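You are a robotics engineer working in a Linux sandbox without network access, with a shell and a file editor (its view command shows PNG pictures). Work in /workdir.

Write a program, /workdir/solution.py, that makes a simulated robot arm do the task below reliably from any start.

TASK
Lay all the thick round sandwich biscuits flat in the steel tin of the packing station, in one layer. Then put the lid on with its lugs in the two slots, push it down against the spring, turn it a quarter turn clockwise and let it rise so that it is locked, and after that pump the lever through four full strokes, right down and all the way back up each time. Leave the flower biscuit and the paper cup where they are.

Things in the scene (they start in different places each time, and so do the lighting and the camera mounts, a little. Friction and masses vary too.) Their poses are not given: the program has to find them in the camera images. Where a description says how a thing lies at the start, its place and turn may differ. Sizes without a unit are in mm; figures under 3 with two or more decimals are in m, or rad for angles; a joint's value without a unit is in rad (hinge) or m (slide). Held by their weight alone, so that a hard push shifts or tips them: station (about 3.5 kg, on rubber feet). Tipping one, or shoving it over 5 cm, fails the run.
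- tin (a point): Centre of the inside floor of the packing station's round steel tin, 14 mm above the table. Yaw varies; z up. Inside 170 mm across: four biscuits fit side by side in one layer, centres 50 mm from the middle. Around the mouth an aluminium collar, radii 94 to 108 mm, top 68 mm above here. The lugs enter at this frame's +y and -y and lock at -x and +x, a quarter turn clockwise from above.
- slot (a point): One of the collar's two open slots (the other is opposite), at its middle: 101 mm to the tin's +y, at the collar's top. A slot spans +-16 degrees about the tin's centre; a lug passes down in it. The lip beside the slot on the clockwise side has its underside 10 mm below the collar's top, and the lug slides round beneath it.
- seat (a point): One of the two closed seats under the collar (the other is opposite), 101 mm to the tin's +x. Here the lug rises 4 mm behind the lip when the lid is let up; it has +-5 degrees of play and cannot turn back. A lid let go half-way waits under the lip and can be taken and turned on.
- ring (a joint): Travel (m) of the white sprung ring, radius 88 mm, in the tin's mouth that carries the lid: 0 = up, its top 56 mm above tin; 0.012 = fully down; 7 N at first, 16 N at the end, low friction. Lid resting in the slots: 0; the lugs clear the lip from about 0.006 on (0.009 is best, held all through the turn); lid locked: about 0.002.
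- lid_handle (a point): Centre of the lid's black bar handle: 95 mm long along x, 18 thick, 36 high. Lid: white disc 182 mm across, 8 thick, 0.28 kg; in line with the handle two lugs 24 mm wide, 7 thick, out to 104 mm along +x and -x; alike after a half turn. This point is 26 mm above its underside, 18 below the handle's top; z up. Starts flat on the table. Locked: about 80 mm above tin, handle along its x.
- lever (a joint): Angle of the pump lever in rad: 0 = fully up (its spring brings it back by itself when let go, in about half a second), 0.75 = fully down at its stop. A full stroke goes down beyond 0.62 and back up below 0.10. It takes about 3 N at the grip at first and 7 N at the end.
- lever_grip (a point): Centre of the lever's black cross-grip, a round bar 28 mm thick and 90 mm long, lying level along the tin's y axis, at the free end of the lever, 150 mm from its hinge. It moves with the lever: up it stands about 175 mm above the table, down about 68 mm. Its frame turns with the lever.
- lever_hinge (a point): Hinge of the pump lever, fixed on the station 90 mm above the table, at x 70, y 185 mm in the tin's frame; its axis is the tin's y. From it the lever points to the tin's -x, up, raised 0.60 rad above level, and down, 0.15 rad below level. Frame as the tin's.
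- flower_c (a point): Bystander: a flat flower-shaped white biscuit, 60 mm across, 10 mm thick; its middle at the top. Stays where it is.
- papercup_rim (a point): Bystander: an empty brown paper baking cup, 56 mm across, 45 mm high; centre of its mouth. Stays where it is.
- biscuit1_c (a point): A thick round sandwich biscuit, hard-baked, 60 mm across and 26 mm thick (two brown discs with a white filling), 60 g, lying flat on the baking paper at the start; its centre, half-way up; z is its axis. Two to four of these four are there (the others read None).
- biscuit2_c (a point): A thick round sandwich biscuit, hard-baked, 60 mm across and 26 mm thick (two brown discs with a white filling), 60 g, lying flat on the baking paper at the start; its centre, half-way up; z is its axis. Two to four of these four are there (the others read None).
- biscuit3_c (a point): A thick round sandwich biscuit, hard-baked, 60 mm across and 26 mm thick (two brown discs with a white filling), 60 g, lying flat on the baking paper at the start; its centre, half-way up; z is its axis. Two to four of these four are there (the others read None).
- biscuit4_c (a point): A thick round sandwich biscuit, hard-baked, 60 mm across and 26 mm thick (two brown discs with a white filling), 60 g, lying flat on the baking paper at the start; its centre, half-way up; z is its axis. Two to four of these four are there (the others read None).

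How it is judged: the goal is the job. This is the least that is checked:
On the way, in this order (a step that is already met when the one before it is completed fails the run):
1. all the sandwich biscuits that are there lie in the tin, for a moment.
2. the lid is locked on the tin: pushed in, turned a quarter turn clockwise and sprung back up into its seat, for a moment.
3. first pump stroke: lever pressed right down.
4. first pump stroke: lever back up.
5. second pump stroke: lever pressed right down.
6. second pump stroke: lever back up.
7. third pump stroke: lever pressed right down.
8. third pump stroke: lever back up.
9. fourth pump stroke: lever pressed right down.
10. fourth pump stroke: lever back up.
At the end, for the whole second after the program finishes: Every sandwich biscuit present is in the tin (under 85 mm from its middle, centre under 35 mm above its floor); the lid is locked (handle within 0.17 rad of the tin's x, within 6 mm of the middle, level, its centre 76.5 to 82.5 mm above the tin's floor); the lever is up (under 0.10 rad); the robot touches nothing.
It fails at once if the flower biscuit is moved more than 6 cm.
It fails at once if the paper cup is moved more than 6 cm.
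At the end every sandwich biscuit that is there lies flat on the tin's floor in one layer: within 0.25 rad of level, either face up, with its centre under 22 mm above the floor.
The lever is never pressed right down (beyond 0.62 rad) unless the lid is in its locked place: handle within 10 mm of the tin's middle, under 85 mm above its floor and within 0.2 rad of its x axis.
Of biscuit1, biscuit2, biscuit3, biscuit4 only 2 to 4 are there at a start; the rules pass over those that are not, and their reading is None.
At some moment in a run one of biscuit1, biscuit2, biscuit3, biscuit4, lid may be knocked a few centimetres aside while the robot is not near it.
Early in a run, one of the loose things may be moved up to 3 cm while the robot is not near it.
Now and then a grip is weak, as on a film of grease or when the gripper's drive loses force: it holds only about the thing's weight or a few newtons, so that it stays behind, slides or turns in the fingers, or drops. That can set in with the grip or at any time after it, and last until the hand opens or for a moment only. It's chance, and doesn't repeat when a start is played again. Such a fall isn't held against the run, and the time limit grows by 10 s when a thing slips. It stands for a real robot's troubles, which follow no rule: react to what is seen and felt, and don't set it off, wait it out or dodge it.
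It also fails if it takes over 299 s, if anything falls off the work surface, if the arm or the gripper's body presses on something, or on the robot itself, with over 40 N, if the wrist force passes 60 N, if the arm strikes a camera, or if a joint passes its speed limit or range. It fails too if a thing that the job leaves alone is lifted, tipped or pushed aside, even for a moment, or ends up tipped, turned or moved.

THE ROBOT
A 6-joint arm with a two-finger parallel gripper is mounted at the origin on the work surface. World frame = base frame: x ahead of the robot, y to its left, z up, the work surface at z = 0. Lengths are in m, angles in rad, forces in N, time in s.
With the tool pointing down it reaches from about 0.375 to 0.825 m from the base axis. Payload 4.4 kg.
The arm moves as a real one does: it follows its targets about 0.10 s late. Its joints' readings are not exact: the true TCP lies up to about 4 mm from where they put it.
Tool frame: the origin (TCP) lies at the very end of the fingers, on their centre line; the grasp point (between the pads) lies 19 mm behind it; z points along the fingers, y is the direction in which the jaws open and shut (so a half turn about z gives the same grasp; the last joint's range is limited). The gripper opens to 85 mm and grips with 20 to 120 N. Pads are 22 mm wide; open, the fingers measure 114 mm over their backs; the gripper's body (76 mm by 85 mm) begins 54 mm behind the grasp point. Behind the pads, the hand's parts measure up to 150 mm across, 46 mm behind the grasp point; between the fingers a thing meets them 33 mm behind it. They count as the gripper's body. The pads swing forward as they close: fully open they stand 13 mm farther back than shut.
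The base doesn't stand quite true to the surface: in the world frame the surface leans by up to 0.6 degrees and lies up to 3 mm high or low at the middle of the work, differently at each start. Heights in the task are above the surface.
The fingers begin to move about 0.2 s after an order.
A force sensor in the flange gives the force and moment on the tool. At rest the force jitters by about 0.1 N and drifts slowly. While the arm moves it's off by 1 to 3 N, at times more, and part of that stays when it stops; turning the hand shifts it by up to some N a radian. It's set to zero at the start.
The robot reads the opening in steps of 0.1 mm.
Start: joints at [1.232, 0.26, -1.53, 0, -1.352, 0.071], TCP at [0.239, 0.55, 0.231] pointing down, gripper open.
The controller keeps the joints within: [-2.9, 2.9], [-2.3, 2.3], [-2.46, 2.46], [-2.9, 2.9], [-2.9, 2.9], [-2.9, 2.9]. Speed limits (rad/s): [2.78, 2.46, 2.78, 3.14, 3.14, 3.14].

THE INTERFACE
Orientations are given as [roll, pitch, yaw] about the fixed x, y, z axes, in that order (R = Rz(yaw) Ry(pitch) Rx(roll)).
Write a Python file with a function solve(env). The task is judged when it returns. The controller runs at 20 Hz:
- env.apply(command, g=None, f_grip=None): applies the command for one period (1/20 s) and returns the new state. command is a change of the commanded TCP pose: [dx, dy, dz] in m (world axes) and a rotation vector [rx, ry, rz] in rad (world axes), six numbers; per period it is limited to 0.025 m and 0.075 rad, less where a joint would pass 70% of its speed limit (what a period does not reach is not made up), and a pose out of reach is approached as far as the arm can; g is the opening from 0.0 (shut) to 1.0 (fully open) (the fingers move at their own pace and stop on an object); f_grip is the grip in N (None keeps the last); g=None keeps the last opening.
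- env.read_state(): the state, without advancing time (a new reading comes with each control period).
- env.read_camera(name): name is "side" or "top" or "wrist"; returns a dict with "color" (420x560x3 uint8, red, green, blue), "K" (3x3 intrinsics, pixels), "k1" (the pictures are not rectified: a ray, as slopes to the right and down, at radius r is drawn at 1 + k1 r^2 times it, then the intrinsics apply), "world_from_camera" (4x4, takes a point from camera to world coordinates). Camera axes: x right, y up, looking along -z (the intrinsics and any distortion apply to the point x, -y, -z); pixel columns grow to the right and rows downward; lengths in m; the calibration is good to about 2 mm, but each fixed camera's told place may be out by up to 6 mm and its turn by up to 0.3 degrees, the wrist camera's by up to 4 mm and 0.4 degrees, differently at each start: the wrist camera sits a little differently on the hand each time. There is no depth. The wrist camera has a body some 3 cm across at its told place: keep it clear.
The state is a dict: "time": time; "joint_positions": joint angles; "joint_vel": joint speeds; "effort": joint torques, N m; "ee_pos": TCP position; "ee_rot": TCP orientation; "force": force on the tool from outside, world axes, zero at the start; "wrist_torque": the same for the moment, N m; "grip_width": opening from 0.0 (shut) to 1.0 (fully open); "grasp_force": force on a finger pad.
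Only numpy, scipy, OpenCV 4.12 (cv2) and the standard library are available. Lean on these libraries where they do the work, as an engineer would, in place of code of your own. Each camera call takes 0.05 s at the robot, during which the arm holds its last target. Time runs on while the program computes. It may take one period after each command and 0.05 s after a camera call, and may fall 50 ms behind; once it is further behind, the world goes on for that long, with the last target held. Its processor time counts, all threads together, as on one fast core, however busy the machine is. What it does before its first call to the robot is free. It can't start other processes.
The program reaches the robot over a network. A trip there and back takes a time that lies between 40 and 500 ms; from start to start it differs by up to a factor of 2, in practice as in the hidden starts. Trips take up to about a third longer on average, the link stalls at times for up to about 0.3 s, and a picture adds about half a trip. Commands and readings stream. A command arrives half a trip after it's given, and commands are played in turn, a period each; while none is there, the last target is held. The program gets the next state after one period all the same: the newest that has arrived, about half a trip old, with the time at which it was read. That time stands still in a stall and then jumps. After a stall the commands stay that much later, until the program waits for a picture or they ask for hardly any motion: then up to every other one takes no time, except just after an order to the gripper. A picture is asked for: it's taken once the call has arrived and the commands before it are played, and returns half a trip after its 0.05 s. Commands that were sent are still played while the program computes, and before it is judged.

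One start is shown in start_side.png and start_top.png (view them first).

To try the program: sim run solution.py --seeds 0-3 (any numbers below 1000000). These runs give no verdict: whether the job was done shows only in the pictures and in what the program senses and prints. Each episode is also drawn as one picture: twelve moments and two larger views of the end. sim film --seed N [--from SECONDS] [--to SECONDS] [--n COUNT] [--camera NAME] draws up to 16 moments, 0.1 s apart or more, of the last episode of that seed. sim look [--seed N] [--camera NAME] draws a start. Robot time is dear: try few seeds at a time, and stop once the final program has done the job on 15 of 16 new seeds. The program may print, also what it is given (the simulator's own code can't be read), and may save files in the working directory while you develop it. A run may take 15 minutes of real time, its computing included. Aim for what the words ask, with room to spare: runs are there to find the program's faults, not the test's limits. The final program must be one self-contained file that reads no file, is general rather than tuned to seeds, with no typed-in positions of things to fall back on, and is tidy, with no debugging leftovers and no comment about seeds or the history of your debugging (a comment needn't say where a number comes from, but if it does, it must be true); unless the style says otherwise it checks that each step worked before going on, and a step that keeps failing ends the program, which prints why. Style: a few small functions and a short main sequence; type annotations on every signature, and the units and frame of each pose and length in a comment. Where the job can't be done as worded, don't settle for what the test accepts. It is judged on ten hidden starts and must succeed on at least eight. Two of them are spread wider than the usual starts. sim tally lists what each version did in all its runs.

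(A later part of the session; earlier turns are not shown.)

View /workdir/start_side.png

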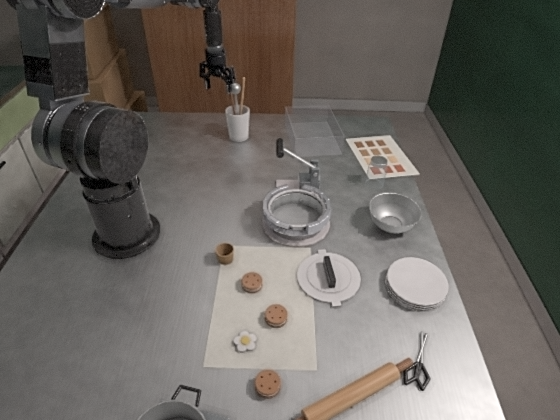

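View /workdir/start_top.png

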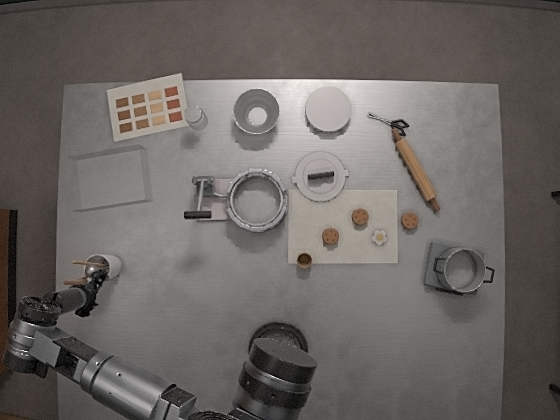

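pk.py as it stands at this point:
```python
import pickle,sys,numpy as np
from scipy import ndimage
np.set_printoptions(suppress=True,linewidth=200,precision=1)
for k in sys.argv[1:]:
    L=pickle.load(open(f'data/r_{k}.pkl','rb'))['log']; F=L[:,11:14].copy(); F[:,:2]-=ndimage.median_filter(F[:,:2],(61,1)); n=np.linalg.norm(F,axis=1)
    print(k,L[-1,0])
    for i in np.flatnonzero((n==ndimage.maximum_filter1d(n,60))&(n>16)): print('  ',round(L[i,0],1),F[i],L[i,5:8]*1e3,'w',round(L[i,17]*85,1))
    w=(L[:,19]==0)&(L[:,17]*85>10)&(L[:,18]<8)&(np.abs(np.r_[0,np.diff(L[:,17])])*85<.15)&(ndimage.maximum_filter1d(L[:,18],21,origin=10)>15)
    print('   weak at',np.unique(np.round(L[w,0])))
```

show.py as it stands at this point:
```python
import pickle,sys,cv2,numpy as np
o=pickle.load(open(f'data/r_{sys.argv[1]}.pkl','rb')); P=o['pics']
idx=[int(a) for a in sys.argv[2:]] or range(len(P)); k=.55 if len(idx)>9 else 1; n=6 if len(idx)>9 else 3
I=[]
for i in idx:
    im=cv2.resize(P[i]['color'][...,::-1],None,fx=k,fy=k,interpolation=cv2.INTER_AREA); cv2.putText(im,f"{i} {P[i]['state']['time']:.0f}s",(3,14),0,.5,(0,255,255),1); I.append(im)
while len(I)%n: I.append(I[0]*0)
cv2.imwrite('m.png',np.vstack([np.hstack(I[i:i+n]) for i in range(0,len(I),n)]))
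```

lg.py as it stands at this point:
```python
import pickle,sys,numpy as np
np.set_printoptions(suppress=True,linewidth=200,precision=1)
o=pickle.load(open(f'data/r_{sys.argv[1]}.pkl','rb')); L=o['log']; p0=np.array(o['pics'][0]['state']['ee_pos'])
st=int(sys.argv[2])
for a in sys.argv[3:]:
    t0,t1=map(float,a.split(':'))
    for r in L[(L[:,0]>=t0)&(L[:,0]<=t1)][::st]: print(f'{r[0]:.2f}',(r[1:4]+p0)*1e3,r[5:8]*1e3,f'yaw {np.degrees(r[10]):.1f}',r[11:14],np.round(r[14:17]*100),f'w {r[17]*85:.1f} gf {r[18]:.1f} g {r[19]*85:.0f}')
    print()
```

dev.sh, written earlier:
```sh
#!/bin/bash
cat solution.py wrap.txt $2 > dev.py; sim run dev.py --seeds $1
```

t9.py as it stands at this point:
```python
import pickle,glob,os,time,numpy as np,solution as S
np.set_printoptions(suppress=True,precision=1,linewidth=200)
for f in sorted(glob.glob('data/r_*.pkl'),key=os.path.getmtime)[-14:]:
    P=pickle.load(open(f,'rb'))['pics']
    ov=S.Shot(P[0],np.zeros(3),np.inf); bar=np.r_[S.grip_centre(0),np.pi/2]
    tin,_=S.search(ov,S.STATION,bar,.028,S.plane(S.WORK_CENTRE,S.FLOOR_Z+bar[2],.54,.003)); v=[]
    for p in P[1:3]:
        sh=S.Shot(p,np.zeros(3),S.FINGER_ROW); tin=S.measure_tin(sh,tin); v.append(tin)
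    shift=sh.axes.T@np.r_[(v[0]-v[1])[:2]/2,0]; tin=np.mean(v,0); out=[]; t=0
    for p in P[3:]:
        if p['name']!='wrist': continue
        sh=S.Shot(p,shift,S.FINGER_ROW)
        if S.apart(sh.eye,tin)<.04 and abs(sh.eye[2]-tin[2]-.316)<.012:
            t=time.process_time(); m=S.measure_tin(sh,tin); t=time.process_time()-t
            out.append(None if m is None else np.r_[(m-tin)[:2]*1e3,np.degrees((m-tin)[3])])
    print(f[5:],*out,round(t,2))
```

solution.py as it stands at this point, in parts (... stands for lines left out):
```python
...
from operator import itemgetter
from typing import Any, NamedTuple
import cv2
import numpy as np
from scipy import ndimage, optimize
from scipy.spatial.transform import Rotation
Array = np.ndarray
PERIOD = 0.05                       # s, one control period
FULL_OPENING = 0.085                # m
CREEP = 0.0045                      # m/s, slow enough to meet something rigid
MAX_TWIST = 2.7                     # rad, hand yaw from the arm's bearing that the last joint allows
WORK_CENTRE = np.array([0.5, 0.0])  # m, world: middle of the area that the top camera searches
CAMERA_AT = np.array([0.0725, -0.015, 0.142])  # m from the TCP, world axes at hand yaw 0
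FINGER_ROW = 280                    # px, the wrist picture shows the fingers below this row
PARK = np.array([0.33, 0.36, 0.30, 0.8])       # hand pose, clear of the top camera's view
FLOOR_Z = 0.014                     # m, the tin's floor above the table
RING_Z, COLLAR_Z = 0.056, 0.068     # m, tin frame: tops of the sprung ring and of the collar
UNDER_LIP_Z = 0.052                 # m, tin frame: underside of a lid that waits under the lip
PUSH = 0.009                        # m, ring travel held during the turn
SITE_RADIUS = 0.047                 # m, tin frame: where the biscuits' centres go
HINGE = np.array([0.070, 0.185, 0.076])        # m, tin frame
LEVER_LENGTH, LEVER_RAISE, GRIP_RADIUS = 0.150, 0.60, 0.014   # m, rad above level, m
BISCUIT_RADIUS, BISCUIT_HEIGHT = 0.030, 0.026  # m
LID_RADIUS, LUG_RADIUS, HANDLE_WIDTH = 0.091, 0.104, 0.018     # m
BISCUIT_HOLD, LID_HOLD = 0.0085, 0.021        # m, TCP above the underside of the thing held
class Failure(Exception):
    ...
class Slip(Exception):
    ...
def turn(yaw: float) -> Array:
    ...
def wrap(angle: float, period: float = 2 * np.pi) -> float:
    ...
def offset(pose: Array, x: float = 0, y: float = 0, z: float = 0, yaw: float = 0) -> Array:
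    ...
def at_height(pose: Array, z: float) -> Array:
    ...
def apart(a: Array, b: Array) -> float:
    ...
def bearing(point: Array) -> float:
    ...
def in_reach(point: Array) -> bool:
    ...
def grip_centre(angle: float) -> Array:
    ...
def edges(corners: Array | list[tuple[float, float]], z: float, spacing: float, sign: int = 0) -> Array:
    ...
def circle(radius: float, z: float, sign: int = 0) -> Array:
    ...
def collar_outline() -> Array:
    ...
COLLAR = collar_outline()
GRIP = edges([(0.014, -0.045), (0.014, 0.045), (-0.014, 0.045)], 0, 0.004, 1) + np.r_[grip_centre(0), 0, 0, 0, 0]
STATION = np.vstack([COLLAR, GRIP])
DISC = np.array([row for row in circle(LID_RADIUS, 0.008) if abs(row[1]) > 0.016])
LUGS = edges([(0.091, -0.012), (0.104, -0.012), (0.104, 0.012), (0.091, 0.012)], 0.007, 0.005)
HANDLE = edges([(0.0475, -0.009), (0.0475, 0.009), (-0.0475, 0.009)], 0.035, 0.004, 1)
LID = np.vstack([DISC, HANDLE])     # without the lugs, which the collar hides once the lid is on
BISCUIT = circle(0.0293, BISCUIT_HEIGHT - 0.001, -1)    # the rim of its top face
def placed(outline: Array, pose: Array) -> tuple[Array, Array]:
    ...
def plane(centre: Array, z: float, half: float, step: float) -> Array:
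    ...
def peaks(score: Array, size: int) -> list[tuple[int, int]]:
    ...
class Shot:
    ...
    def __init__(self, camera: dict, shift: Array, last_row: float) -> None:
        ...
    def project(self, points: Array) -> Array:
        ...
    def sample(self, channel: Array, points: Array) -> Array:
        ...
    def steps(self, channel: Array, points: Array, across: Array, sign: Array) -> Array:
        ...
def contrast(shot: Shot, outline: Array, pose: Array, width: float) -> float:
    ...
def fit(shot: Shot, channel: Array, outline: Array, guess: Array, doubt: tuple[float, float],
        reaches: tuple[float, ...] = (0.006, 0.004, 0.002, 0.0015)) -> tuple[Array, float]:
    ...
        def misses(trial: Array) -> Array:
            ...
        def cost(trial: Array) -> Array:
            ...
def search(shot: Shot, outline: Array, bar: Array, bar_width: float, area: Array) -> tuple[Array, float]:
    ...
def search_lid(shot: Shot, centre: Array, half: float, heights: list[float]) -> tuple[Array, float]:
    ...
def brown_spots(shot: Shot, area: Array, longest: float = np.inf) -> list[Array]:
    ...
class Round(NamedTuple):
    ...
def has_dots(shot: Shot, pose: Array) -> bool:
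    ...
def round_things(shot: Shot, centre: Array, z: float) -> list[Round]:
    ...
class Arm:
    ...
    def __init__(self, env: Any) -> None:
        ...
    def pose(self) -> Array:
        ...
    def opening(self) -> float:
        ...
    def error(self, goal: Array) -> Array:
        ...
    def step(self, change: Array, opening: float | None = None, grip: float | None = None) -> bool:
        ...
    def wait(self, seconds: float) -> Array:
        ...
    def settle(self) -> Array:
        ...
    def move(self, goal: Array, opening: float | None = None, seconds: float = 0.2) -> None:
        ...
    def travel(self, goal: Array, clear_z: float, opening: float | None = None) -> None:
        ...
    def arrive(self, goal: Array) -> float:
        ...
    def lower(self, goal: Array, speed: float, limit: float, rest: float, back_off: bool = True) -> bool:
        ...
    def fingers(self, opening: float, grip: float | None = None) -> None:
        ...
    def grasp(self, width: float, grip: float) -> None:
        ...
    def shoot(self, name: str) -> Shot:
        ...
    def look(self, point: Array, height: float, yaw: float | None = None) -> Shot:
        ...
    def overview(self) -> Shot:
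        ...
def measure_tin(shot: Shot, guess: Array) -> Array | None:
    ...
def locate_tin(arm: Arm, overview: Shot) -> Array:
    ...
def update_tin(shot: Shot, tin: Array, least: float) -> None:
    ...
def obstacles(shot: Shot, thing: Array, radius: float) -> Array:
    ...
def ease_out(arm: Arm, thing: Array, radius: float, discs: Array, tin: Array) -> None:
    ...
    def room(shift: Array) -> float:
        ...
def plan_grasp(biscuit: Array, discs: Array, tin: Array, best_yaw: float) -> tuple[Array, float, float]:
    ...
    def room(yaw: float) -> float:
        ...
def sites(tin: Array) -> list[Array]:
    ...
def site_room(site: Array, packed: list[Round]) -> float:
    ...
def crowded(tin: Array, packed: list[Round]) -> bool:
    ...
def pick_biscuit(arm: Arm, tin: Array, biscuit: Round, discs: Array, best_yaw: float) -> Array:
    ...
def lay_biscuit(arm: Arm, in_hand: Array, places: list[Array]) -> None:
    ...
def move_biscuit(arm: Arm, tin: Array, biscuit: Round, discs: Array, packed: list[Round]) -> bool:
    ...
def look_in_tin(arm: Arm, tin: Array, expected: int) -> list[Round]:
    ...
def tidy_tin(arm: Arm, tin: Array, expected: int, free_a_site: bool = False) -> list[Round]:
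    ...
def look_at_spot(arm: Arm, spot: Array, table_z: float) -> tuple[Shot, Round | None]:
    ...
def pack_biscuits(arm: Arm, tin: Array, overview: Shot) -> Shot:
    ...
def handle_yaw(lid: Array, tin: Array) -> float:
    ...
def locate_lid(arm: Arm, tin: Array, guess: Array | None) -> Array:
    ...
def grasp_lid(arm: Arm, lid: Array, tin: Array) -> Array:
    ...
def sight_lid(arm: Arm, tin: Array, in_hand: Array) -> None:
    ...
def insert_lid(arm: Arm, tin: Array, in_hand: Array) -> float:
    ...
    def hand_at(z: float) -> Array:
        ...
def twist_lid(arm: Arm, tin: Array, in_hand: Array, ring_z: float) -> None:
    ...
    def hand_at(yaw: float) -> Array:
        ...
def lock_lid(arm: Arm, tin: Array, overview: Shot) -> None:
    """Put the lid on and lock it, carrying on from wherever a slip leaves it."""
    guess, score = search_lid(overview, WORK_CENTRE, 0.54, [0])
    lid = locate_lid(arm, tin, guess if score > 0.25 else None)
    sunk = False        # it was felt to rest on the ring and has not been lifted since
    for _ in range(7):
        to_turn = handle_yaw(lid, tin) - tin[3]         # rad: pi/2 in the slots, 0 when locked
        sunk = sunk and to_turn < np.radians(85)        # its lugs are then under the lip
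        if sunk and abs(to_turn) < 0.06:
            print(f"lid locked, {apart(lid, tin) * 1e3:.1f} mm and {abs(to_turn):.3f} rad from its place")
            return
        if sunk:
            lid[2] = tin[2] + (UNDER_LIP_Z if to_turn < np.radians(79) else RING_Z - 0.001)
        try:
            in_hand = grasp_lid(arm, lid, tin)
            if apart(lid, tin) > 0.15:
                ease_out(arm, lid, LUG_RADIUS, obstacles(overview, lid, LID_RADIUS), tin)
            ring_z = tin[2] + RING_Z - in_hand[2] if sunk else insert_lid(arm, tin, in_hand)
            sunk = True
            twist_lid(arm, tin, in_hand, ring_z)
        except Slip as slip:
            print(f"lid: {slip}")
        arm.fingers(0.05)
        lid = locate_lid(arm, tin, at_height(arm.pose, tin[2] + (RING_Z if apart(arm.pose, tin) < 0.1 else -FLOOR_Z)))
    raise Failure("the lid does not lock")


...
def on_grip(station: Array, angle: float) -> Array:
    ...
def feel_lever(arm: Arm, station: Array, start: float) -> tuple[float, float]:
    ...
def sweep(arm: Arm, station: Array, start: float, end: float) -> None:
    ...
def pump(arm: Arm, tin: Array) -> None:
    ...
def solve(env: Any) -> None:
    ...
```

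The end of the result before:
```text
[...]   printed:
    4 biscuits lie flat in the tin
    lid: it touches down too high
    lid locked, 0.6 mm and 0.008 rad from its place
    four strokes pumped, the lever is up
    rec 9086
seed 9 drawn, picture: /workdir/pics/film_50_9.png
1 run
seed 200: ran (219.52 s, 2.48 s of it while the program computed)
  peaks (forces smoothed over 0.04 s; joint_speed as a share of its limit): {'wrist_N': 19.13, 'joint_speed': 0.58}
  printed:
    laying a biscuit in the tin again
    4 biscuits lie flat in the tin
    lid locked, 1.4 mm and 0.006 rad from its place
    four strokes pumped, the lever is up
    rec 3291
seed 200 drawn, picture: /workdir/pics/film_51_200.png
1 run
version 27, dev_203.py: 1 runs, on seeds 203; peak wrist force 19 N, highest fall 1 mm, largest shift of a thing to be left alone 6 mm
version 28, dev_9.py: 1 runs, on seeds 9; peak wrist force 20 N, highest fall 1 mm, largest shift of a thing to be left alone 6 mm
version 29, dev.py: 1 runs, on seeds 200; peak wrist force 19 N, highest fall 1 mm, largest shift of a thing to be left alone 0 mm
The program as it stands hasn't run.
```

```bash
cd /workdir && python3 pk.py 9086 3291 2707; python3 - <<'E'
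import pickle
P=pickle.load(open('data/r_9086.pkl','rb'))['pics']; print([(i,round(p['state']['time'],1)) for i,p in enumerate(P)])
E
python3 show.py 9086 13 14 15 16 17; python3 lg.py 9086 4 121:142
```

View /workdir/m.png

```text
9086 209.425
   20.4 [-1.2  1.  21. ] [449.8 -28.5   4.9] w 59.1
   44.2 [-4.6  1.5 17.4] [ 436.  -175.2    4.8] w 59.1
   69.6 [-1.2 -2.3 19.5] [ 518.  -240.9    5.5] w 58.9
   123.2 [ 2.2 -0.7 19.2] [ 589.8 -102.2   17.3] w 17.1
   147.5 [14.9  8.6 -5.6] [522.4 161.5  90. ] w 16.9
   178.0 [-12.9   6.7  13.3] [441.5 335.8 184.8] w -0.0
   weak at []
3291 218.0583
   20.3 [-1.2  0.8 17.6] [ 463.9 -152.7    3.3] w 59.1
   46.7 [-0.7  1.  18. ] [ 566.4 -157.1    5.3] w 59.1
   72.2 [-0.3  1.3 19.5] [ 376.4 -324.1    2.7] w 59.1
   99.6 [-1.2 -0.8 18.5] [412.7  52.2  19.3] w 59.1
   124.7 [-0.9  1.4 17.4] [ 467.8 -376.6    3.9] w 59.1
   153.6 [-0.4  1.3 18.1] [ 609.6 -312.6   18.8] w 17.1
   186.3 [-12.9  -2.1   9.9] [431.  237.9 169.8] w 0.0
   weak at [126.]
2707 200.3583
   23.4 [-1.  -0.2 19.8] [524.  -27.9   1.9] w 59.1
   49.3 [-0.6  0.  17.2] [ 449.2 -103.4    2.4] w 59.1
   98.6 [-0.3  0.5 16.8] [ 361.3 -334.2    0.5] w 59.2
   132.9 [-0.2  0.5 22.8] [ 607.  -305.1   17. ] w 17.2
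   weak at []
[(0, 0.2), (1, 4.6), (2, 9.9), (3, 15.4), (4, 34.7), (5, 37.4), (6, 58.8), (7, 62.6), (8, 84.0), (9, 87.8), (10, 89.9), (11, 110.4), (12, 113.0), (13, 116.8), (14, 130.9), (15, 138.7), (16, 148.7), (17, 165.2)]
121.04 [ 589.6 -102.8   23.7] [ 589.9 -102.6   30.3] yaw -34.4 [-5.7 -2.3 -0.4] [ 2. -3. 10.] w 50.0 gf 0.0 g 50
121.24 [ 589.6 -102.8   20.3] [ 589.8 -102.6   26.2] yaw -34.4 [-4.8 -2.  -0.7] [ 0. -4. 11.] w 50.0 gf 0.0 g 50
121.44 [ 589.6 -102.8   18. ] [ 589.6 -102.2   22.1] yaw -34.4 [-5.  -2.8  0.2] [ 2. -4. 10.] w 50.0 gf 0.0 g 50
121.65 [ 589.6 -102.8   16.8] [ 589.6 -102.2   19.3] yaw -34.4 [-5.1 -2.6  0. ] [ 2. -3. 11.] w 50.0 gf 0.0 g 50
121.84 [ 589.6 -102.8   16.7] [ 589.7 -102.2   17.8] yaw -34.4 [-5.1 -2.   0.1] [ 2. -3. 11.] w 50.0 gf 0.0 g 50
122.05 [ 589.6 -102.8   16.7] [ 589.7 -102.2   17.2] yaw -34.4 [-5.2 -2.1  0.4] [ 2. -3. 10.] w 50.0 gf 0.0 g 50
122.24 [ 589.6 -102.8   16.7] [ 589.7 -102.2   17.2] yaw -34.4 [-5.  -2.   0.1] [ 2. -2. 11.] w 50.0 gf 0.0 g 0
122.45 [ 589.6 -102.8   16.7] [ 589.7 -102.2   17.2] yaw -34.4 [-5.3 -2.3  0.2] [ 2. -3. 10.] w 50.0 gf 0.0 g 0
122.64 [ 589.6 -102.8   16.7] [ 589.7 -102.2   17.2] yaw -34.4 [-5.1 -2.4  0. ] [ 1. -3. 10.] w 29.3 gf 0.0 g 0
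122.83 [ 589.6 -102.8   16.7] [ 589.8 -102.2   17.3] yaw -34.4 [-2.8 -2.7 18.7] [-50. -24.   9.] w 17.1 gf 50.6 g 0
123.05 [ 589.6 -102.8   17.2] [ 589.8 -102.2   17.3] yaw -34.4 [-3.  -2.6 19. ] [-49. -24.   9.] w 17.1 gf 50.6 g 0
123.23 [ 589.6 -102.8   21.7] [ 589.8 -102.2   17.3] yaw -34.4 [-2.9 -2.9 19.2] [-49. -24.   9.] w 17.1 gf 50.6 g 0
123.45 [ 589.6 -102.8   21.7] [ 589.8 -102.2   17.4] yaw -34.4 [-3.8 -3.   8.5] [-45.  -8.  10.] w 17.1 gf 49.4 g 0
123.65 [ 589.6 -102.8   21.7] [ 588.8 -102.1   17.6] yaw -34.4 [-5.2 -2.3 -1.2] [-17.  -6.  14.] w 16.9 gf 48.7 g 0
123.84 [ 589.2 -103.2   21.8] [ 589.  -102.1   20.2] yaw -34.4 [-5.4 -2.3 -3.1] [ 0. -3. 11.] w 16.9 gf 48.8 g 0
124.05 [ 586.1 -106.4   22.9] [ 589.5 -102.2   22.1] yaw -34.4 [-5.3 -1.8 -3.1] [ 0. -3. 11.] w 16.9 gf 48.8 g 0
124.24 [ 580.7 -111.7   24.7] [ 589.7 -102.6   23.2] yaw -34.3 [-5.3 -2.2 -3.3] [ 2. -6. 12.] w 16.9 gf 48.8 g 0
124.44 [ 576.1 -116.3   26.2] [ 583.7 -108.    24.3] yaw -34.4 [-4.6 -1.9 -3.9] [-0. -2. 11.] w 16.9 gf 48.8 g 0
124.65 [ 574.6 -117.8   26.7] [ 577.7 -114.3   27. ] yaw -34.5 [-5.1 -2.1 -3.1] [-2. -2. 10.] w 16.9 gf 48.8 g 0
124.84 [ 574.6 -117.8   27. ] [ 574.9 -117.2   27.8] yaw -34.5 [-4.8 -1.7 -3. ] [-1. -2. 10.] w 16.9 gf 48.8 g 0
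125.05 [ 574.6 -117.8   30.2] [ 574.5 -117.4   27.6] yaw -34.5 [-5.  -1.9 -2.9] [ 1. -4. 10.] w 16.9 gf 48.8 g 0
125.24 [ 574.6 -117.8   37.2] [ 574.5 -117.4   27.7] yaw -34.5 [-5.1 -1.8 -2.9] [ 1. -2. 10.] w 16.9 gf 48.8 g 0
125.44 [ 574.6 -117.8   46.7] [ 573.  -117.2   32.1] yaw -34.5 [-5.7 -2.1 -3. ] [ 1. -3. 11.] w 16.9 gf 48.8 g 0
125.65 [ 574.6 -117.8   56.2] [ 572.  -117.1   41.6] yaw -34.5 [-6.2 -2.  -3.5] [-1. -4. 10.] w 16.9 gf 48.8 g 0
125.85 [ 574.6 -117.8   63.2] [ 572.3 -117.5   51.9] yaw -34.4 [-5.9 -1.6 -3.5] [-1. -3. 11.] w 16.9 gf 48.8 g 0
126.05 [ 574.6 -117.8   66.4] [ 574.7 -117.8   61.6] yaw -34.4 [-5.1 -1.8 -2.7] [-0. -5. 10.] w 16.9 gf 48.8 g 0
126.24 [ 574.6 -117.8   67. ] [ 574.6 -117.8   66.1] yaw -34.4 [-5.3 -2.4 -3. ] [-1. -2. 11.] w 16.9 gf 48.8 g 0
126.44 [ 574.6 -117.8   86. ] [ 574.6 -117.8   67.2] yaw -34.4 [-5.4 -2.1 -3.4] [ 0. -3. 11.] w 16.9 gf 48.8 g 0
126.65 [ 574.6 -117.8  116.6] [ 572.  -117.5   71.9] yaw -34.4 [-5.3 -1.7 -3.7] [ 0. -2. 11.] w 16.9 gf 48.8 g 0
126.84 [ 574.6 -117.8  122.4] [ 574.  -117.8  103.8] yaw -34.4 [-4.9 -1.  -2.9] [-0. -1. 11.] w 16.9 gf 48.8 g 0
127.04 [ 574.4 -116.8  122.4] [ 579.5 -118.5  131.3] yaw -34.4 [-5.4 -2.5 -1.4] [ 0. -6. 11.] w 16.9 gf 48.8 g 0
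127.23 [ 573.6 -112.3  122.4] [ 577.7 -118.2  128. ] yaw -34.3 [-5.2 -1.9 -2.9] [ 1. -1. 10.] w 16.9 gf 48.8 g 0
127.45 [ 571.9 -102.9  122.4] [ 576.4 -117.4  124.5] yaw -33.1 [-5.2 -2.8 -2.4] [-2. -4. 10.] w 16.9 gf 48.8 g 0
127.65 [569.3 -87.7 122.4] [ 571.3 -108.3  119.6] yaw -29.4 [-5.3 -3.2 -2.6] [ 2. -2. 10.] w 16.6 gf 55.6 g 0
127.84 [565.6 -67.  122.4] [568.  -95.6 119.7] yaw -23.6 [-4.4 -3.5 -2.3] [ 0. -4. 10.] w 16.6 gf 55.6 g 0
128.05 [561.1 -41.6 122.4] [563.9 -76.7 120.4] yaw -14.4 [-5.6 -3.2 -2.7] [-1. -4. 10.] w 16.6 gf 55.7 g 0
128.25 [555.9 -12.6 122.4] [559.7 -53.3 120.4] yaw -3.1 [-3.8 -4.3 -2.6] [ 0. -4.  9.] w 16.6 gf 55.7 g 0
128.45 [550.5  18.4 122.4] [554.8 -25.7 120.6] yaw 10.2 [-3.3 -3.4 -4.4] [ 0. -3.  7.] w 16.6 gf 55.7 g 0
128.63 [544.9  49.6 122.4] [549.9   1.9 120.7] yaw 23.5 [-3.1 -1.8 -2.2] [ 1. -3.  5.] w 16.6 gf 55.7 g 0
128.85 [539.7  79.2 122.4] [543.9  35.6 120.8] yaw 39.7 [-1.1 -0.9 -2.6] [ 1. -2.  4.] w 16.6 gf 55.7 g 0
129.04 [535.  105.7 122.4] [538.8  64.8 120.8] yaw 53.7 [ 0.3 -1.5 -3.1] [ 2. -2.  3.] w 16.6 gf 55.7 g 0
129.24 [531.1 127.7 122.4] [533.8  92.8 120.8] yaw 67.2 [-1.  -0.8 -2.3] [ 2. -2.  0.] w 16.6 gf 55.7 g 0
129.44 [528.2 144.3 122.4] [529.1 116.8 120.8] yaw 78.8 [ 0.1  1.3 -2.6] [ 2. -2. -1.] w 16.6 gf 55.7 g 0
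129.65 [526.2 155.1 122.4] [524.4 136.2 120.8] yaw 88.3 [-1.   0.8 -2.3] [ 2. -1. -1.] w 16.6 gf 55.7 g 0
129.85 [525.3 160.7 122.4] [520.9 148.9 120.8] yaw 94.6 [-1.5  1.9 -2.1] [ 2. -1. -2.] w 16.6 gf 55.7 g 0
130.04 [525.  162.4 122.4] [520.3 156.6 121.2] yaw 98.2 [-0.7  2.4 -3.2] [ 1.  1. -3.] w 16.6 gf 55.7 g 0
130.25 [524.9 162.5 122.4] [524.  161.5 122.4] yaw 99.8 [-0.3  1.3 -3.2] [ 1. -2. -3.] w 16.6 gf 55.7 g 0
130.44 [524.9 162.5 122.4] [524.4 162.1 122.4] yaw 100.1 [-0.7  1.7 -3. ] [-1. -0. -3.] w 16.6 gf 55.7 g 0
131.02 [525.3 162.1 121.4] [525.5 162.5 123.1] yaw 100.1 [-0.5  1.2 -3.2] [ 0. -1. -3.] w 16.6 gf 55.7 g 0
131.22 [525.7 161.7 120.3] [525.6 162.6 123.2] yaw 100.1 [-1.1  1.4 -3.3] [ 1. -1. -3.] w 16.6 gf 55.7 g 0
131.41 [525.7 161.7 118.5] [526.6 163.  122.5] yaw 100.2 [-1.1  1.9 -3. ] [-2. -0. -3.] w 16.6 gf 55.7 g 0
131.62 [525.7 161.7 114.3] [526.7 163.  121. ] yaw 100.2 [-1.   1.5 -2.7] [-1.  1. -3.] w 16.6 gf 55.7 g 0
131.82 [525.7 161.7 109.2] [528.  163.5 119. ] yaw 100.2 [-0.8  1.7 -2.4] [-1.  0. -3.] w 16.6 gf 55.7 g 0
132.03 [525.7 161.7 105.5] [528.5 164.2 114.2] yaw 100.1 [-0.3  2.1 -2.3] [-1. -0. -2.] w 16.6 gf 55.7 g 0
132.22 [525.7 161.7 104.4] [525.7 163.  107.4] yaw 100.1 [-0.7  1.7 -2. ] [-2.  1. -2.] w 16.6 gf 55.7 g 0
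132.41 [525.7 161.7 104.4] [525.6 163.  105.4] yaw 100.1 [-0.6  2.  -2.7] [-1.  0. -3.] w 16.6 gf 55.7 g 0
132.62 [525.7 161.7 104.4] [525.8 162.5 105.1] yaw 100.1 [-0.8  2.3 -2.7] [-2.  1. -3.] w 16.6 gf 55.7 g 0
132.82 [525.7 161.7 103.7] [525.8 162.1 105.1] yaw 100.0 [-0.8  1.9 -2.7] [-2.  1. -4.] w 16.6 gf 55.7 g 0
133.02 [525.7 161.7 102.8] [525.8 162.1 105.1] yaw 100.0 [-0.7  1.8 -2.5] [-2.  0. -3.] w 16.6 gf 55.7 g 0
133.21 [525.7 161.7 101.9] [526.3 162.3 104.2] yaw 100.0 [-0.5  2.3 -2.1] [-0. -2. -3.] w 16.6 gf 55.7 g 0
133.42 [525.7 161.7 101. ] [525.2 161.9 102.2] yaw 100.0 [-0.7  2.  -2.3] [-3.  1. -3.] w 16.6 gf 55.7 g 0
133.62 [525.7 161.7 100.1] [525.7 162.1 101.8] yaw 100.0 [-0.9  2.  -2.4] [-2. -0. -3.] w 16.6 gf 55.7 g 0
133.82 [525.7 161.7  99.2] [526.  162.2 101.2] yaw 100.0 [-0.4  1.8 -2.5] [-2.  1. -3.] w 16.6 gf 55.7 g 0
134.02 [525.7 161.7  98.5] [526.1 162.2 100.4] yaw 100.0 [-0.4  1.9 -2.3] [-2.  0. -2.] w 16.6 gf 55.7 g 0
134.22 [525.7 161.7  97.6] [525.3 161.9  99. ] yaw 100.0 [-0.5  1.8 -2.4] [-2.  1. -2.] w 16.6 gf 55.7 g 0
134.42 [525.7 161.7  96.7] [525.6 162.   98.6] yaw 100.0 [-0.6  1.5 -2.3] [-1.  0. -2.] w 16.6 gf 55.7 g 0
134.62 [525.7 161.7  95.8] [525.9 162.2  97.8] yaw 100.0 [-0.3  2.4 -2.5] [-1.  0. -3.] w 16.6 gf 55.7 g 0
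134.82 [525.7 161.7  94.9] [526.2 162.3  97.1] yaw 100.0 [-0.8  2.2 -2.7] [-1.  0. -3.] w 16.6 gf 55.7 g 0
135.03 [525.7 161.7  94. ] [525.3 161.9  95.6] yaw 100.0 [-0.5  1.7 -2.5] [-1.  1. -3.] w 16.6 gf 55.7 g 0
135.22 [525.7 161.7  93.1] [525.6 162.   94.9] yaw 100.0 [-0.5  1.9 -2.4] [-2.  0. -3.] w 16.6 gf 55.7 g 0
135.43 [525.7 161.7  92.2] [525.9 162.1  94.2] yaw 100.0 [-1.   1.5 -1.2] [-2. 13. -0.] w 16.6 gf 55.9 g 0
135.62 [525.7 161.7  97.8] [526.3 162.   93.7] yaw 100.1 [-1.7  2.1  2.5] [21. 52. -5.] w 16.6 gf 56.3 g 0
135.82 [525.7 161.7  97.8] [526.1 161.9  92.5] yaw 100.1 [0.6 2.2 4.7] [17. 22. -6.] w 16.6 gf 56.7 g 50
136.02 [525.7 161.7  97.8] [525.3 161.6  92.5] yaw 100.1 [0.6 2.5 4.8] [19. 20. -6.] w 16.6 gf 56.7 g 50
136.22 [525.7 161.7  97.8] [523.7 160.9  92.9] yaw 100.1 [-0.5  1.6 -0.1] [ 1. -0. -2.] w 42.3 gf 0.0 g 50
136.43 [525.7 161.7  97.8] [524.1 161.1  96. ] yaw 100.1 [-0.4  2.6 -0.9] [ 1. -1. -3.] w 50.0 gf 0.0 g 50
136.62 [525.7 161.7 104.5] [524.1 161.1  97. ] yaw 100.1 [-0.3  1.8 -1. ] [ 1. -1. -3.] w 50.0 gf 0.0 g 50
136.82 [525.7 161.7 136.6] [525.2 161.5  98.4] yaw 100.1 [-0.8  1.7 -1.5] [ 2. -3. -3.] w 50.0 gf 0.0 g 50
137.00 [525.7 161.7 150. ] [522.9 160.6 111.7] yaw 100.1 [ 0.5  1.1 -1.6] [ 1. -0. -3.] w 50.0 gf 0.0 g 50
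137.22 [525.  159.2 159.5] [528.4 162.8 151.3] yaw 100.1 [-0.3  1.2  1.6] [ 1. -2. -3.] w 50.0 gf 0.0 g 85
137.43 [522.1 148.2 200.6] [527.7 162.5 157.3] yaw 100.1 [ 0.6  1.8 -1.1] [-0. -2. -2.] w 50.0 gf 0.0 g 85
137.62 [518.3 133.6 255. ] [518.6 154.2 166.4] yaw 100.2 [ 0.6  1.7 -2.9] [ 1. -1. -2.] w 74.5 gf 0.0 g 85
137.82 [515.9 124.7 288.4] [517.  140.5 222.1] yaw 100.2 [0.5 1.  0.4] [ 1. -2. -3.] w 85.0 gf 0.0 g 85
138.02 [515.6 123.5 292.7] [516.9 129.  274.7] yaw 100.1 [-0.6  1.   0.4] [-1. -1. -3.] w 85.0 gf 0.0 g 85
138.21 [515.6 123.5 292.7] [516.6 124.2 293.6] yaw 100.1 [-0.8  1.7 -0.9] [-1. -1. -2.] w 85.0 gf 0.0 g 85
139.12 [515.6 123.6 292.6] [515.9 123.9 293.7] yaw 100.1 [-0.5  2.2 -0.9] [ 0. -1. -3.] w 85.0 gf 0.0 g 50
139.33 [516.5 127.5 277.7] [515.9 123.9 293.7] yaw 100.1 [-0.6  2.  -0.9] [ 0. -1. -3.] w 85.0 gf 0.0 g 50
139.53 [519.2 139.3 233.8] [516.8 124.1 292.2] yaw 100.1 [-0.7  1.3  0.7] [-2.  3. -3.] w 77.3 gf 0.0 g 50
139.74 [522.4 153.1 181.9] [520.2 131.4 259.2] yaw 100.0 [-2.5 -0.7  0.4] [-2.  0. -3.] w 50.3 gf 0.0 g 50
139.94 [524.2 161.2 151.7] [521.6 145.1 205.2] yaw 100.3 [-0.6  2.7  0. ] [ 0. -0. -2.] w 50.0 gf 0.0 g 50
140.13 [524.4 162.2 147.3] [521.6 155.4 160.2] yaw 100.5 [-0.1  2.3 -2. ] [ 1. -1. -2.] w 50.0 gf 0.0 g 50
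140.33 [524.4 162.2 134.3] [522.9 160.4 145.2] yaw 100.6 [-0.3  1.5  0.1] [ 1. -2. -2.] w 50.0 gf 0.0 g 50
140.54 [524.4 162.2 133.6] [526.9 162.8 143.2] yaw 100.6 [-0.3  1.5  0.3] [ 0. -3. -2.] w 50.0 gf 0.0 g 50
140.72 [524.4 162.2 131.1] [524.4 162.1 136.2] yaw 100.7 [-0.9  1.3  0.2] [-1.  2. -2.] w 50.0 gf 0.0 g 50
140.93 [524.4 162.2 126.5] [524.4 162.3 133.3] yaw 100.7 [ 0.   1.3 -0.1] [-1.  0. -2.] w 50.0 gf 0.0 g 50
141.14 [524.4 162.2 121.6] [525.8 162.9 130.4] yaw 100.7 [-0.6  1.7 -0. ] [-0. -1. -2.] w 50.0 gf 0.0 g 50
141.33 [524.4 162.2 118.5] [524.5 162.4 124.2] yaw 100.7 [-0.7  2.3  0.7] [-1.  0. -3.] w 50.0 gf 0.0 g 50
141.53 [524.4 162.2 117.8] [524.3 162.3 119.7] yaw 100.7 [-0.9  1.7 -0.2] [-1.  1. -3.] w 50.0 gf 0.0 g 50
141.72 [524.4 162.2 117.8] [524.5 162.4 118.4] yaw 100.7 [-0.5  1.8  0.2] [-1.  0. -3.] w 50.0 gf 0.0 g 50
141.94 [524.4 162.2 117.8] [524.6 162.4 118.4] yaw 100.7 [-0.7  1.7 -0.1] [-1. -0. -3.] w 50.0 gf 0.0 g 50
```

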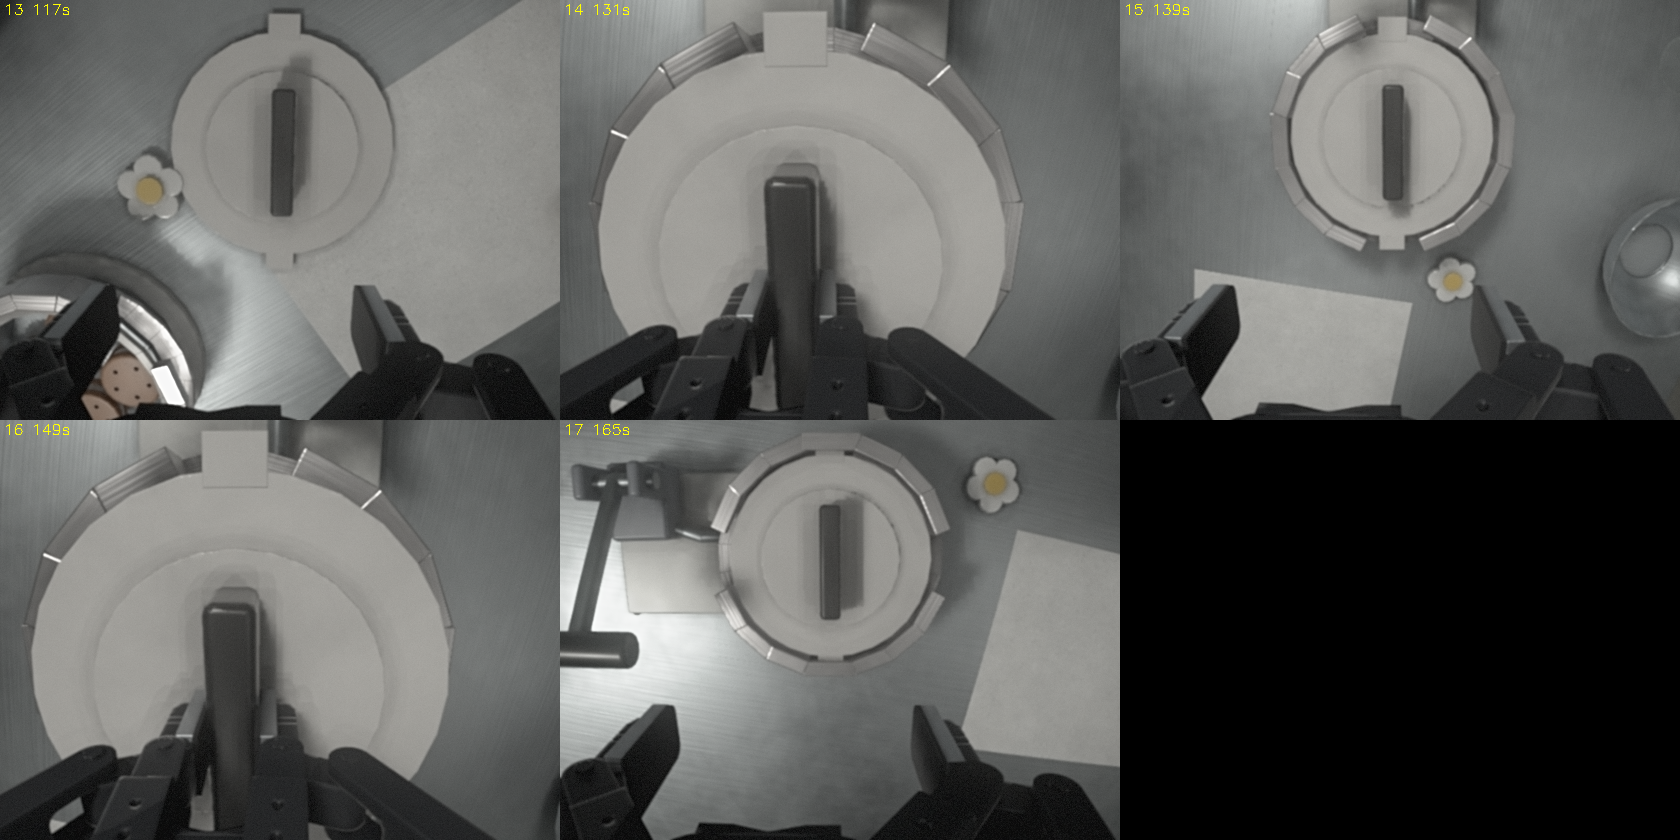

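```bash
cd /workdir && python3 - <<'E'
s=open('solution.py').read()
a='''obstacles(overview, lid, LID_RADIUS), tin)
'''
b=a+'''            elif not sunk:
                arm.move(offset(arm.target, z=0.018), seconds=2.0)      # out of the collar without dragging it
'''
assert s.count(a)==1
open('solution.py','w').write(s.replace(a,b))
E
awk 'length>120' solution.py; sim run solution.py --seeds 300-307; sim tally | tail -1
```

```text
seed 300: ran (180.76 s, 3.01 s of it while the program computed)
  peaks (forces smoothed over 0.04 s; joint_speed as a share of its limit): {'wrist_N': 20.92, 'joint_speed': 0.52}
  printed:
    3 biscuits lie flat in the tin
    lid: the grip is lost
    lid locked, 3.0 mm and 0.005 rad from its place
    four strokes pumped, the lever is up
seed 301: ran (34.48 s, 1.14 s of it while the program computed)
  peaks (forces smoothed over 0.04 s; joint_speed as a share of its limit): {'wrist_N': 2.45, 'joint_speed': 0.57}
  printed:
    stopped: a biscuit is missing
seed 302: ran (203.62 s, 2.43 s of it while the program computed)
  peaks (forces smoothed over 0.04 s; joint_speed as a share of its limit): {'wrist_N': 20.38, 'joint_speed': 0.55}
  printed:
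    biscuit: the grip is lost
    4 biscuits lie flat in the tin
    lid locked, 1.7 mm and 0.010 rad from its place
    four strokes pumped, the lever is up
seed 303: ran (189.73 s, 2.42 s of it while the program computed)
  peaks (forces smoothed over 0.04 s; joint_speed as a share of its limit): {'wrist_N': 21.06, 'joint_speed': 0.57}
  printed:
    4 biscuits lie flat in the tin
    lid locked, 3.5 mm and 0.032 rad from its place
    four strokes pumped, the lever is up
seed 304: ran (167.17 s, 2.31 s of it while the program computed)
  peaks (forces smoothed over 0.04 s; joint_speed as a share of its limit): {'wrist_N': 20.86, 'joint_speed': 0.56}
  printed:
    3 biscuits lie flat in the tin
    lid locked, 0.9 mm and 0.006 rad from its place
    four strokes pumped, the lever is up
seed 305: ran (193.92 s, 2.52 s of it while the program computed)
  peaks (forces smoothed over 0.04 s; joint_speed as a share of its limit): {'wrist_N': 19.77, 'joint_speed': 0.53}
  printed:
    4 biscuits lie flat in the tin
    lid locked, 0.8 mm and 0.004 rad from its place
    four strokes pumped, the lever is up
seed 306: ran (166.95 s, 2.49 s of it while the program computed)
  peaks (forces smoothed over 0.04 s; joint_speed as a share of its limit): {'wrist_N': 21.13, 'joint_speed': 0.54}
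  printed:
    3 biscuits lie flat in the tin
    lid locked, 1.6 mm and 0.007 rad from its place
    four strokes pumped, the lever is up
seed 307: ran (202.01 s, 2.58 s of it while the program computed)
  peaks (forces smoothed over 0.04 s; joint_speed as a share of its limit): {'wrist_N': 22.97, 'joint_speed': 0.52}
  printed:
    biscuit: the grip is lost
    4 biscuits lie flat in the tin
    lid locked, 1.7 mm and 0.002 rad from its place
    four strokes pumped, the lever is up
seed 300 drawn, picture: /workdir/pics/film_59_300.png
seed 301 drawn, picture: /workdir/pics/film_59_301.png
seed 302 drawn, picture: /workdir/pics/film_59_302.png
seed 303 drawn, picture: /workdir/pics/film_59_303.png
seed 304 drawn, picture: /workdir/pics/film_59_304.png
seed 305 drawn, picture: /workdir/pics/film_59_305.png
seed 306 drawn, picture: /workdir/pics/film_59_306.png
seed 307 drawn, picture: /workdir/pics/film_59_307.png
8 run
version 30, solution.py as it stands: 8 runs, on seeds 300-307; peak wrist force 23 N, highest fall 1 mm, largest shift of a thing to be left alone 0 mm
```

```bash
cd /workdir && k=$(./dev.sh 301 | awk '/rec/{print $2}'); echo $k; python3 show.py $k
```

View /workdir/m.png

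```text
7202
```

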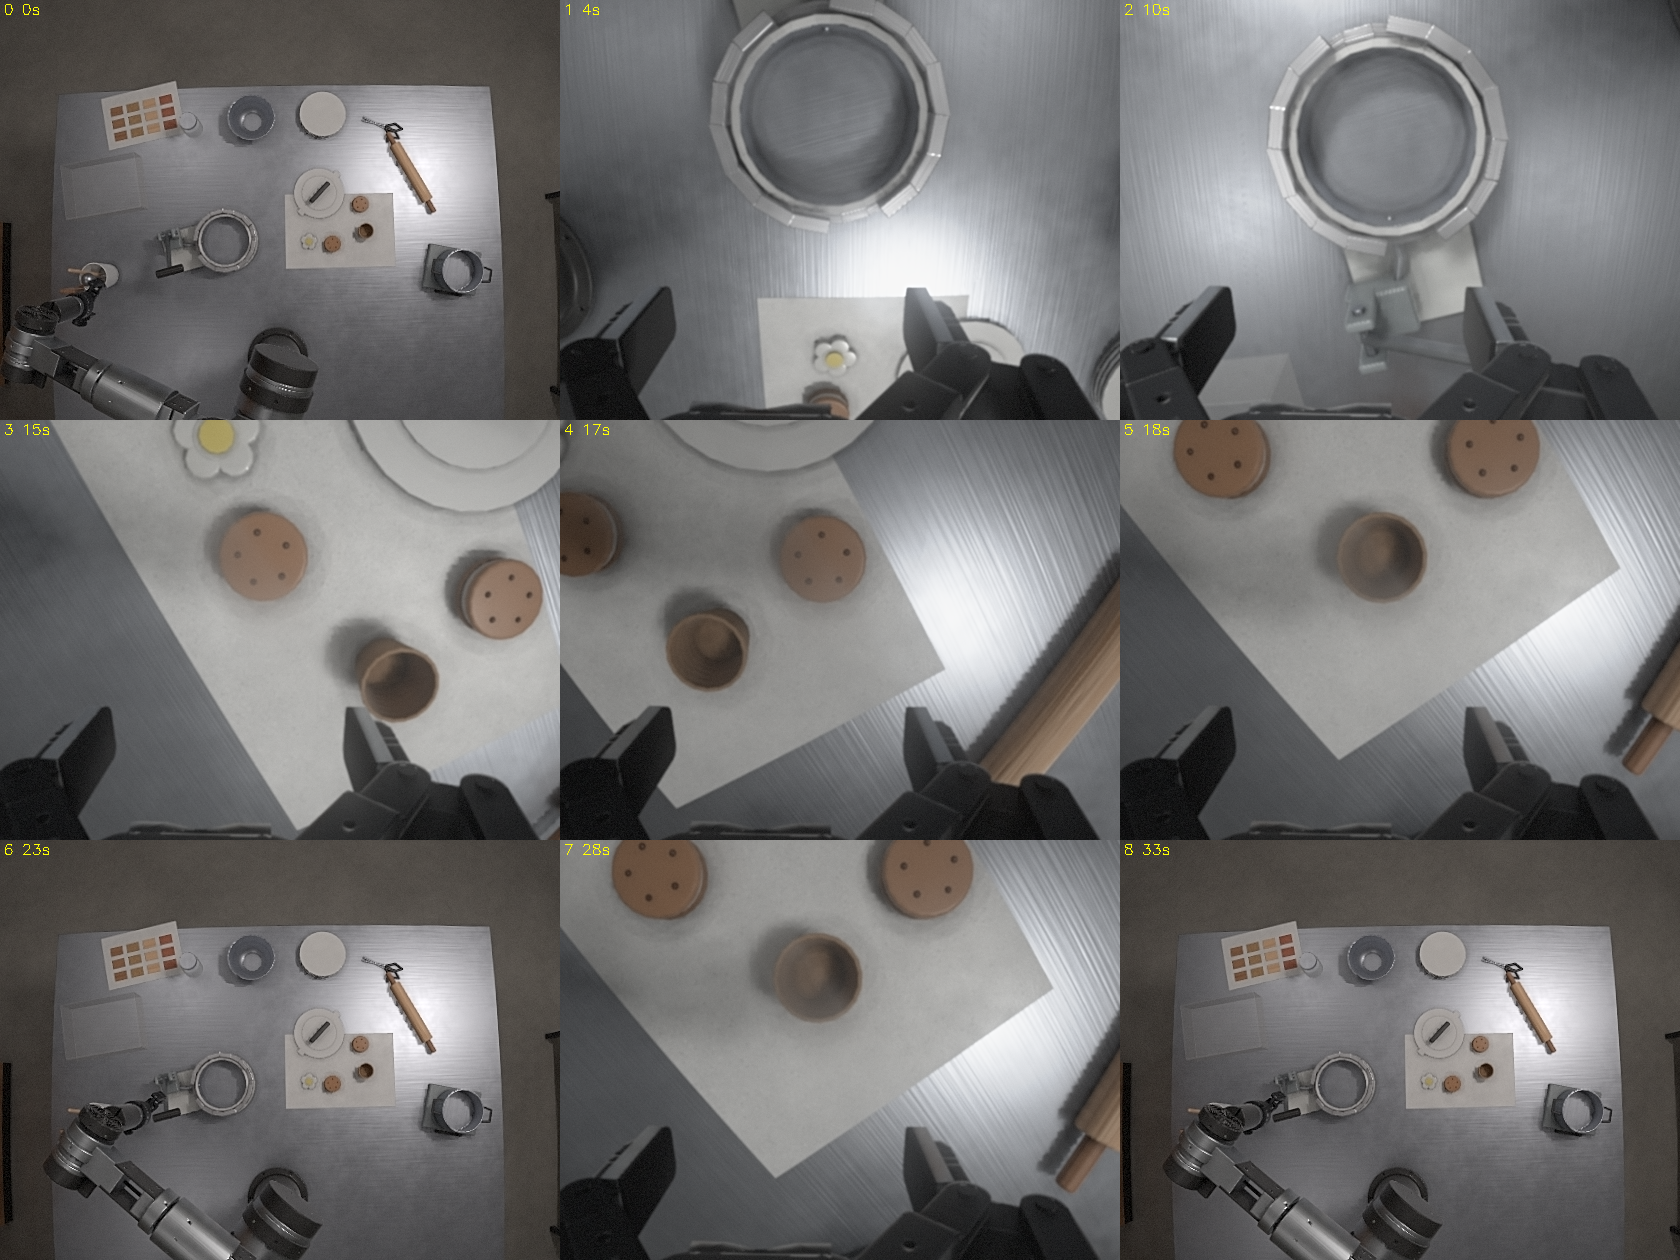

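```bash
cd /workdir && cat > t10.py <<'E'
import pickle,glob,numpy as np,cv2,solution as S
from scipy import ndimage
rows=[]
for f in sorted(glob.glob('data/r_*.pkl')):
    try: P=pickle.load(open(f,'rb'))['pics']
    except Exception: continue
    for i,p in enumerate(P):
        if p['name']!='wrist': continue
        sh=S.Shot(p,np.zeros(3),S.FINGER_ROW)
        if abs(sh.eye[2]-.286)>.006: continue
        c=S.offset(np.r_[sh.eye,p['state']['ee_rot'][2]],x=-.026)
        for t in S.round_things(sh,c,0):
            if S.apart(t.pose,c)<.025:
                top=S.plane(t.pose,t.pose[2]+S.BISCUIT_HEIGHT,.035,.001)
                rows.append((f,i,t,sh.sample(sh.gray,top)))
pickle.dump([(f,i,t.pose,t.level,t.dotted,g) for f,i,t,g in rows],open('dots.pkl','wb')); print(len(rows))
E
python3 t10.py; cat > t11.py <<'E'
import pickle,numpy as np,cv2
from scipy import ndimage
R=pickle.load(open('dots.pkl','rb'))
def score(g):
    g=np.nan_to_num(g[9:-9,9:-9],nan=9)
    x,y=np.mgrid[-26:27,-26:27]; face=np.hypot(x,y)<23
    depth=ndimage.gaussian_filter(ndimage.black_tophat(g,9),1)[face]
    best=-1
    for ph in np.radians(np.arange(0,72,3)):
        a=ph+np.arange(5)*2*np.pi/5
        t=np.exp(-((x[face][:,None]-17.5*np.cos(a))**2+(y[face][:,None]-17.5*np.sin(a))**2)/(2*2.5**2)).sum(1)
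        best=max(best,np.corrcoef(t,depth)[0,1])
    return best
s=np.array([score(r[5]) for r in R]); o=np.argsort(s); T=[]
for k in o[:96]:
    g=np.nan_to_num(R[k][5],nan=5); im=cv2.cvtColor(cv2.resize(np.clip(np.exp(g)*1.5,0,255).astype('u1'),(110,110)),cv2.COLOR_GRAY2BGR)
    cv2.putText(im,f'{s[k]:.2f} {int(R[k][3])}{int(R[k][4])}',(1,11),0,.42,(0,255,255),1); T.append(im)
cv2.imwrite('m.png',np.vstack([np.hstack(T[i:i+12]) for i in range(0,96,12)])); print(np.round(np.sort(s),2))
E
python3 t11.py
```

View /workdir/m.png

```text
114
[0.08 0.09 0.12 0.16 0.18 0.18 0.19 0.19 0.2  0.21 0.23 0.23 0.24 0.25
 0.25 0.25 0.25 0.27 0.29 0.3  0.3  0.32 0.32 0.34 0.39 0.85 0.87 0.88
 0.88 0.88 0.88 0.88 0.88 0.88 0.88 0.89 0.89 0.89 0.89 0.89 0.89 0.89
 0.89 0.89 0.89 0.89 0.89 0.9  0.9  0.9  0.9  0.9  0.9  0.9  0.9  0.9
 0.9  0.9  0.9  0.9  0.9  0.9  0.9  0.9  0.9  0.9  0.9  0.9  0.9  0.9
 0.9  0.9  0.9  0.9  0.9  0.9  0.9  0.9  0.9  0.91 0.91 0.91 0.91 0.91
 0.91 0.91 0.91 0.91 0.91 0.91 0.91 0.91 0.91 0.91 0.91 0.91 0.91 0.91
 0.91 0.91 0.91 0.91 0.91 0.91 0.91 0.91 0.91 0.92 0.92 0.92 0.92 0.92
 0.92 0.92]
```

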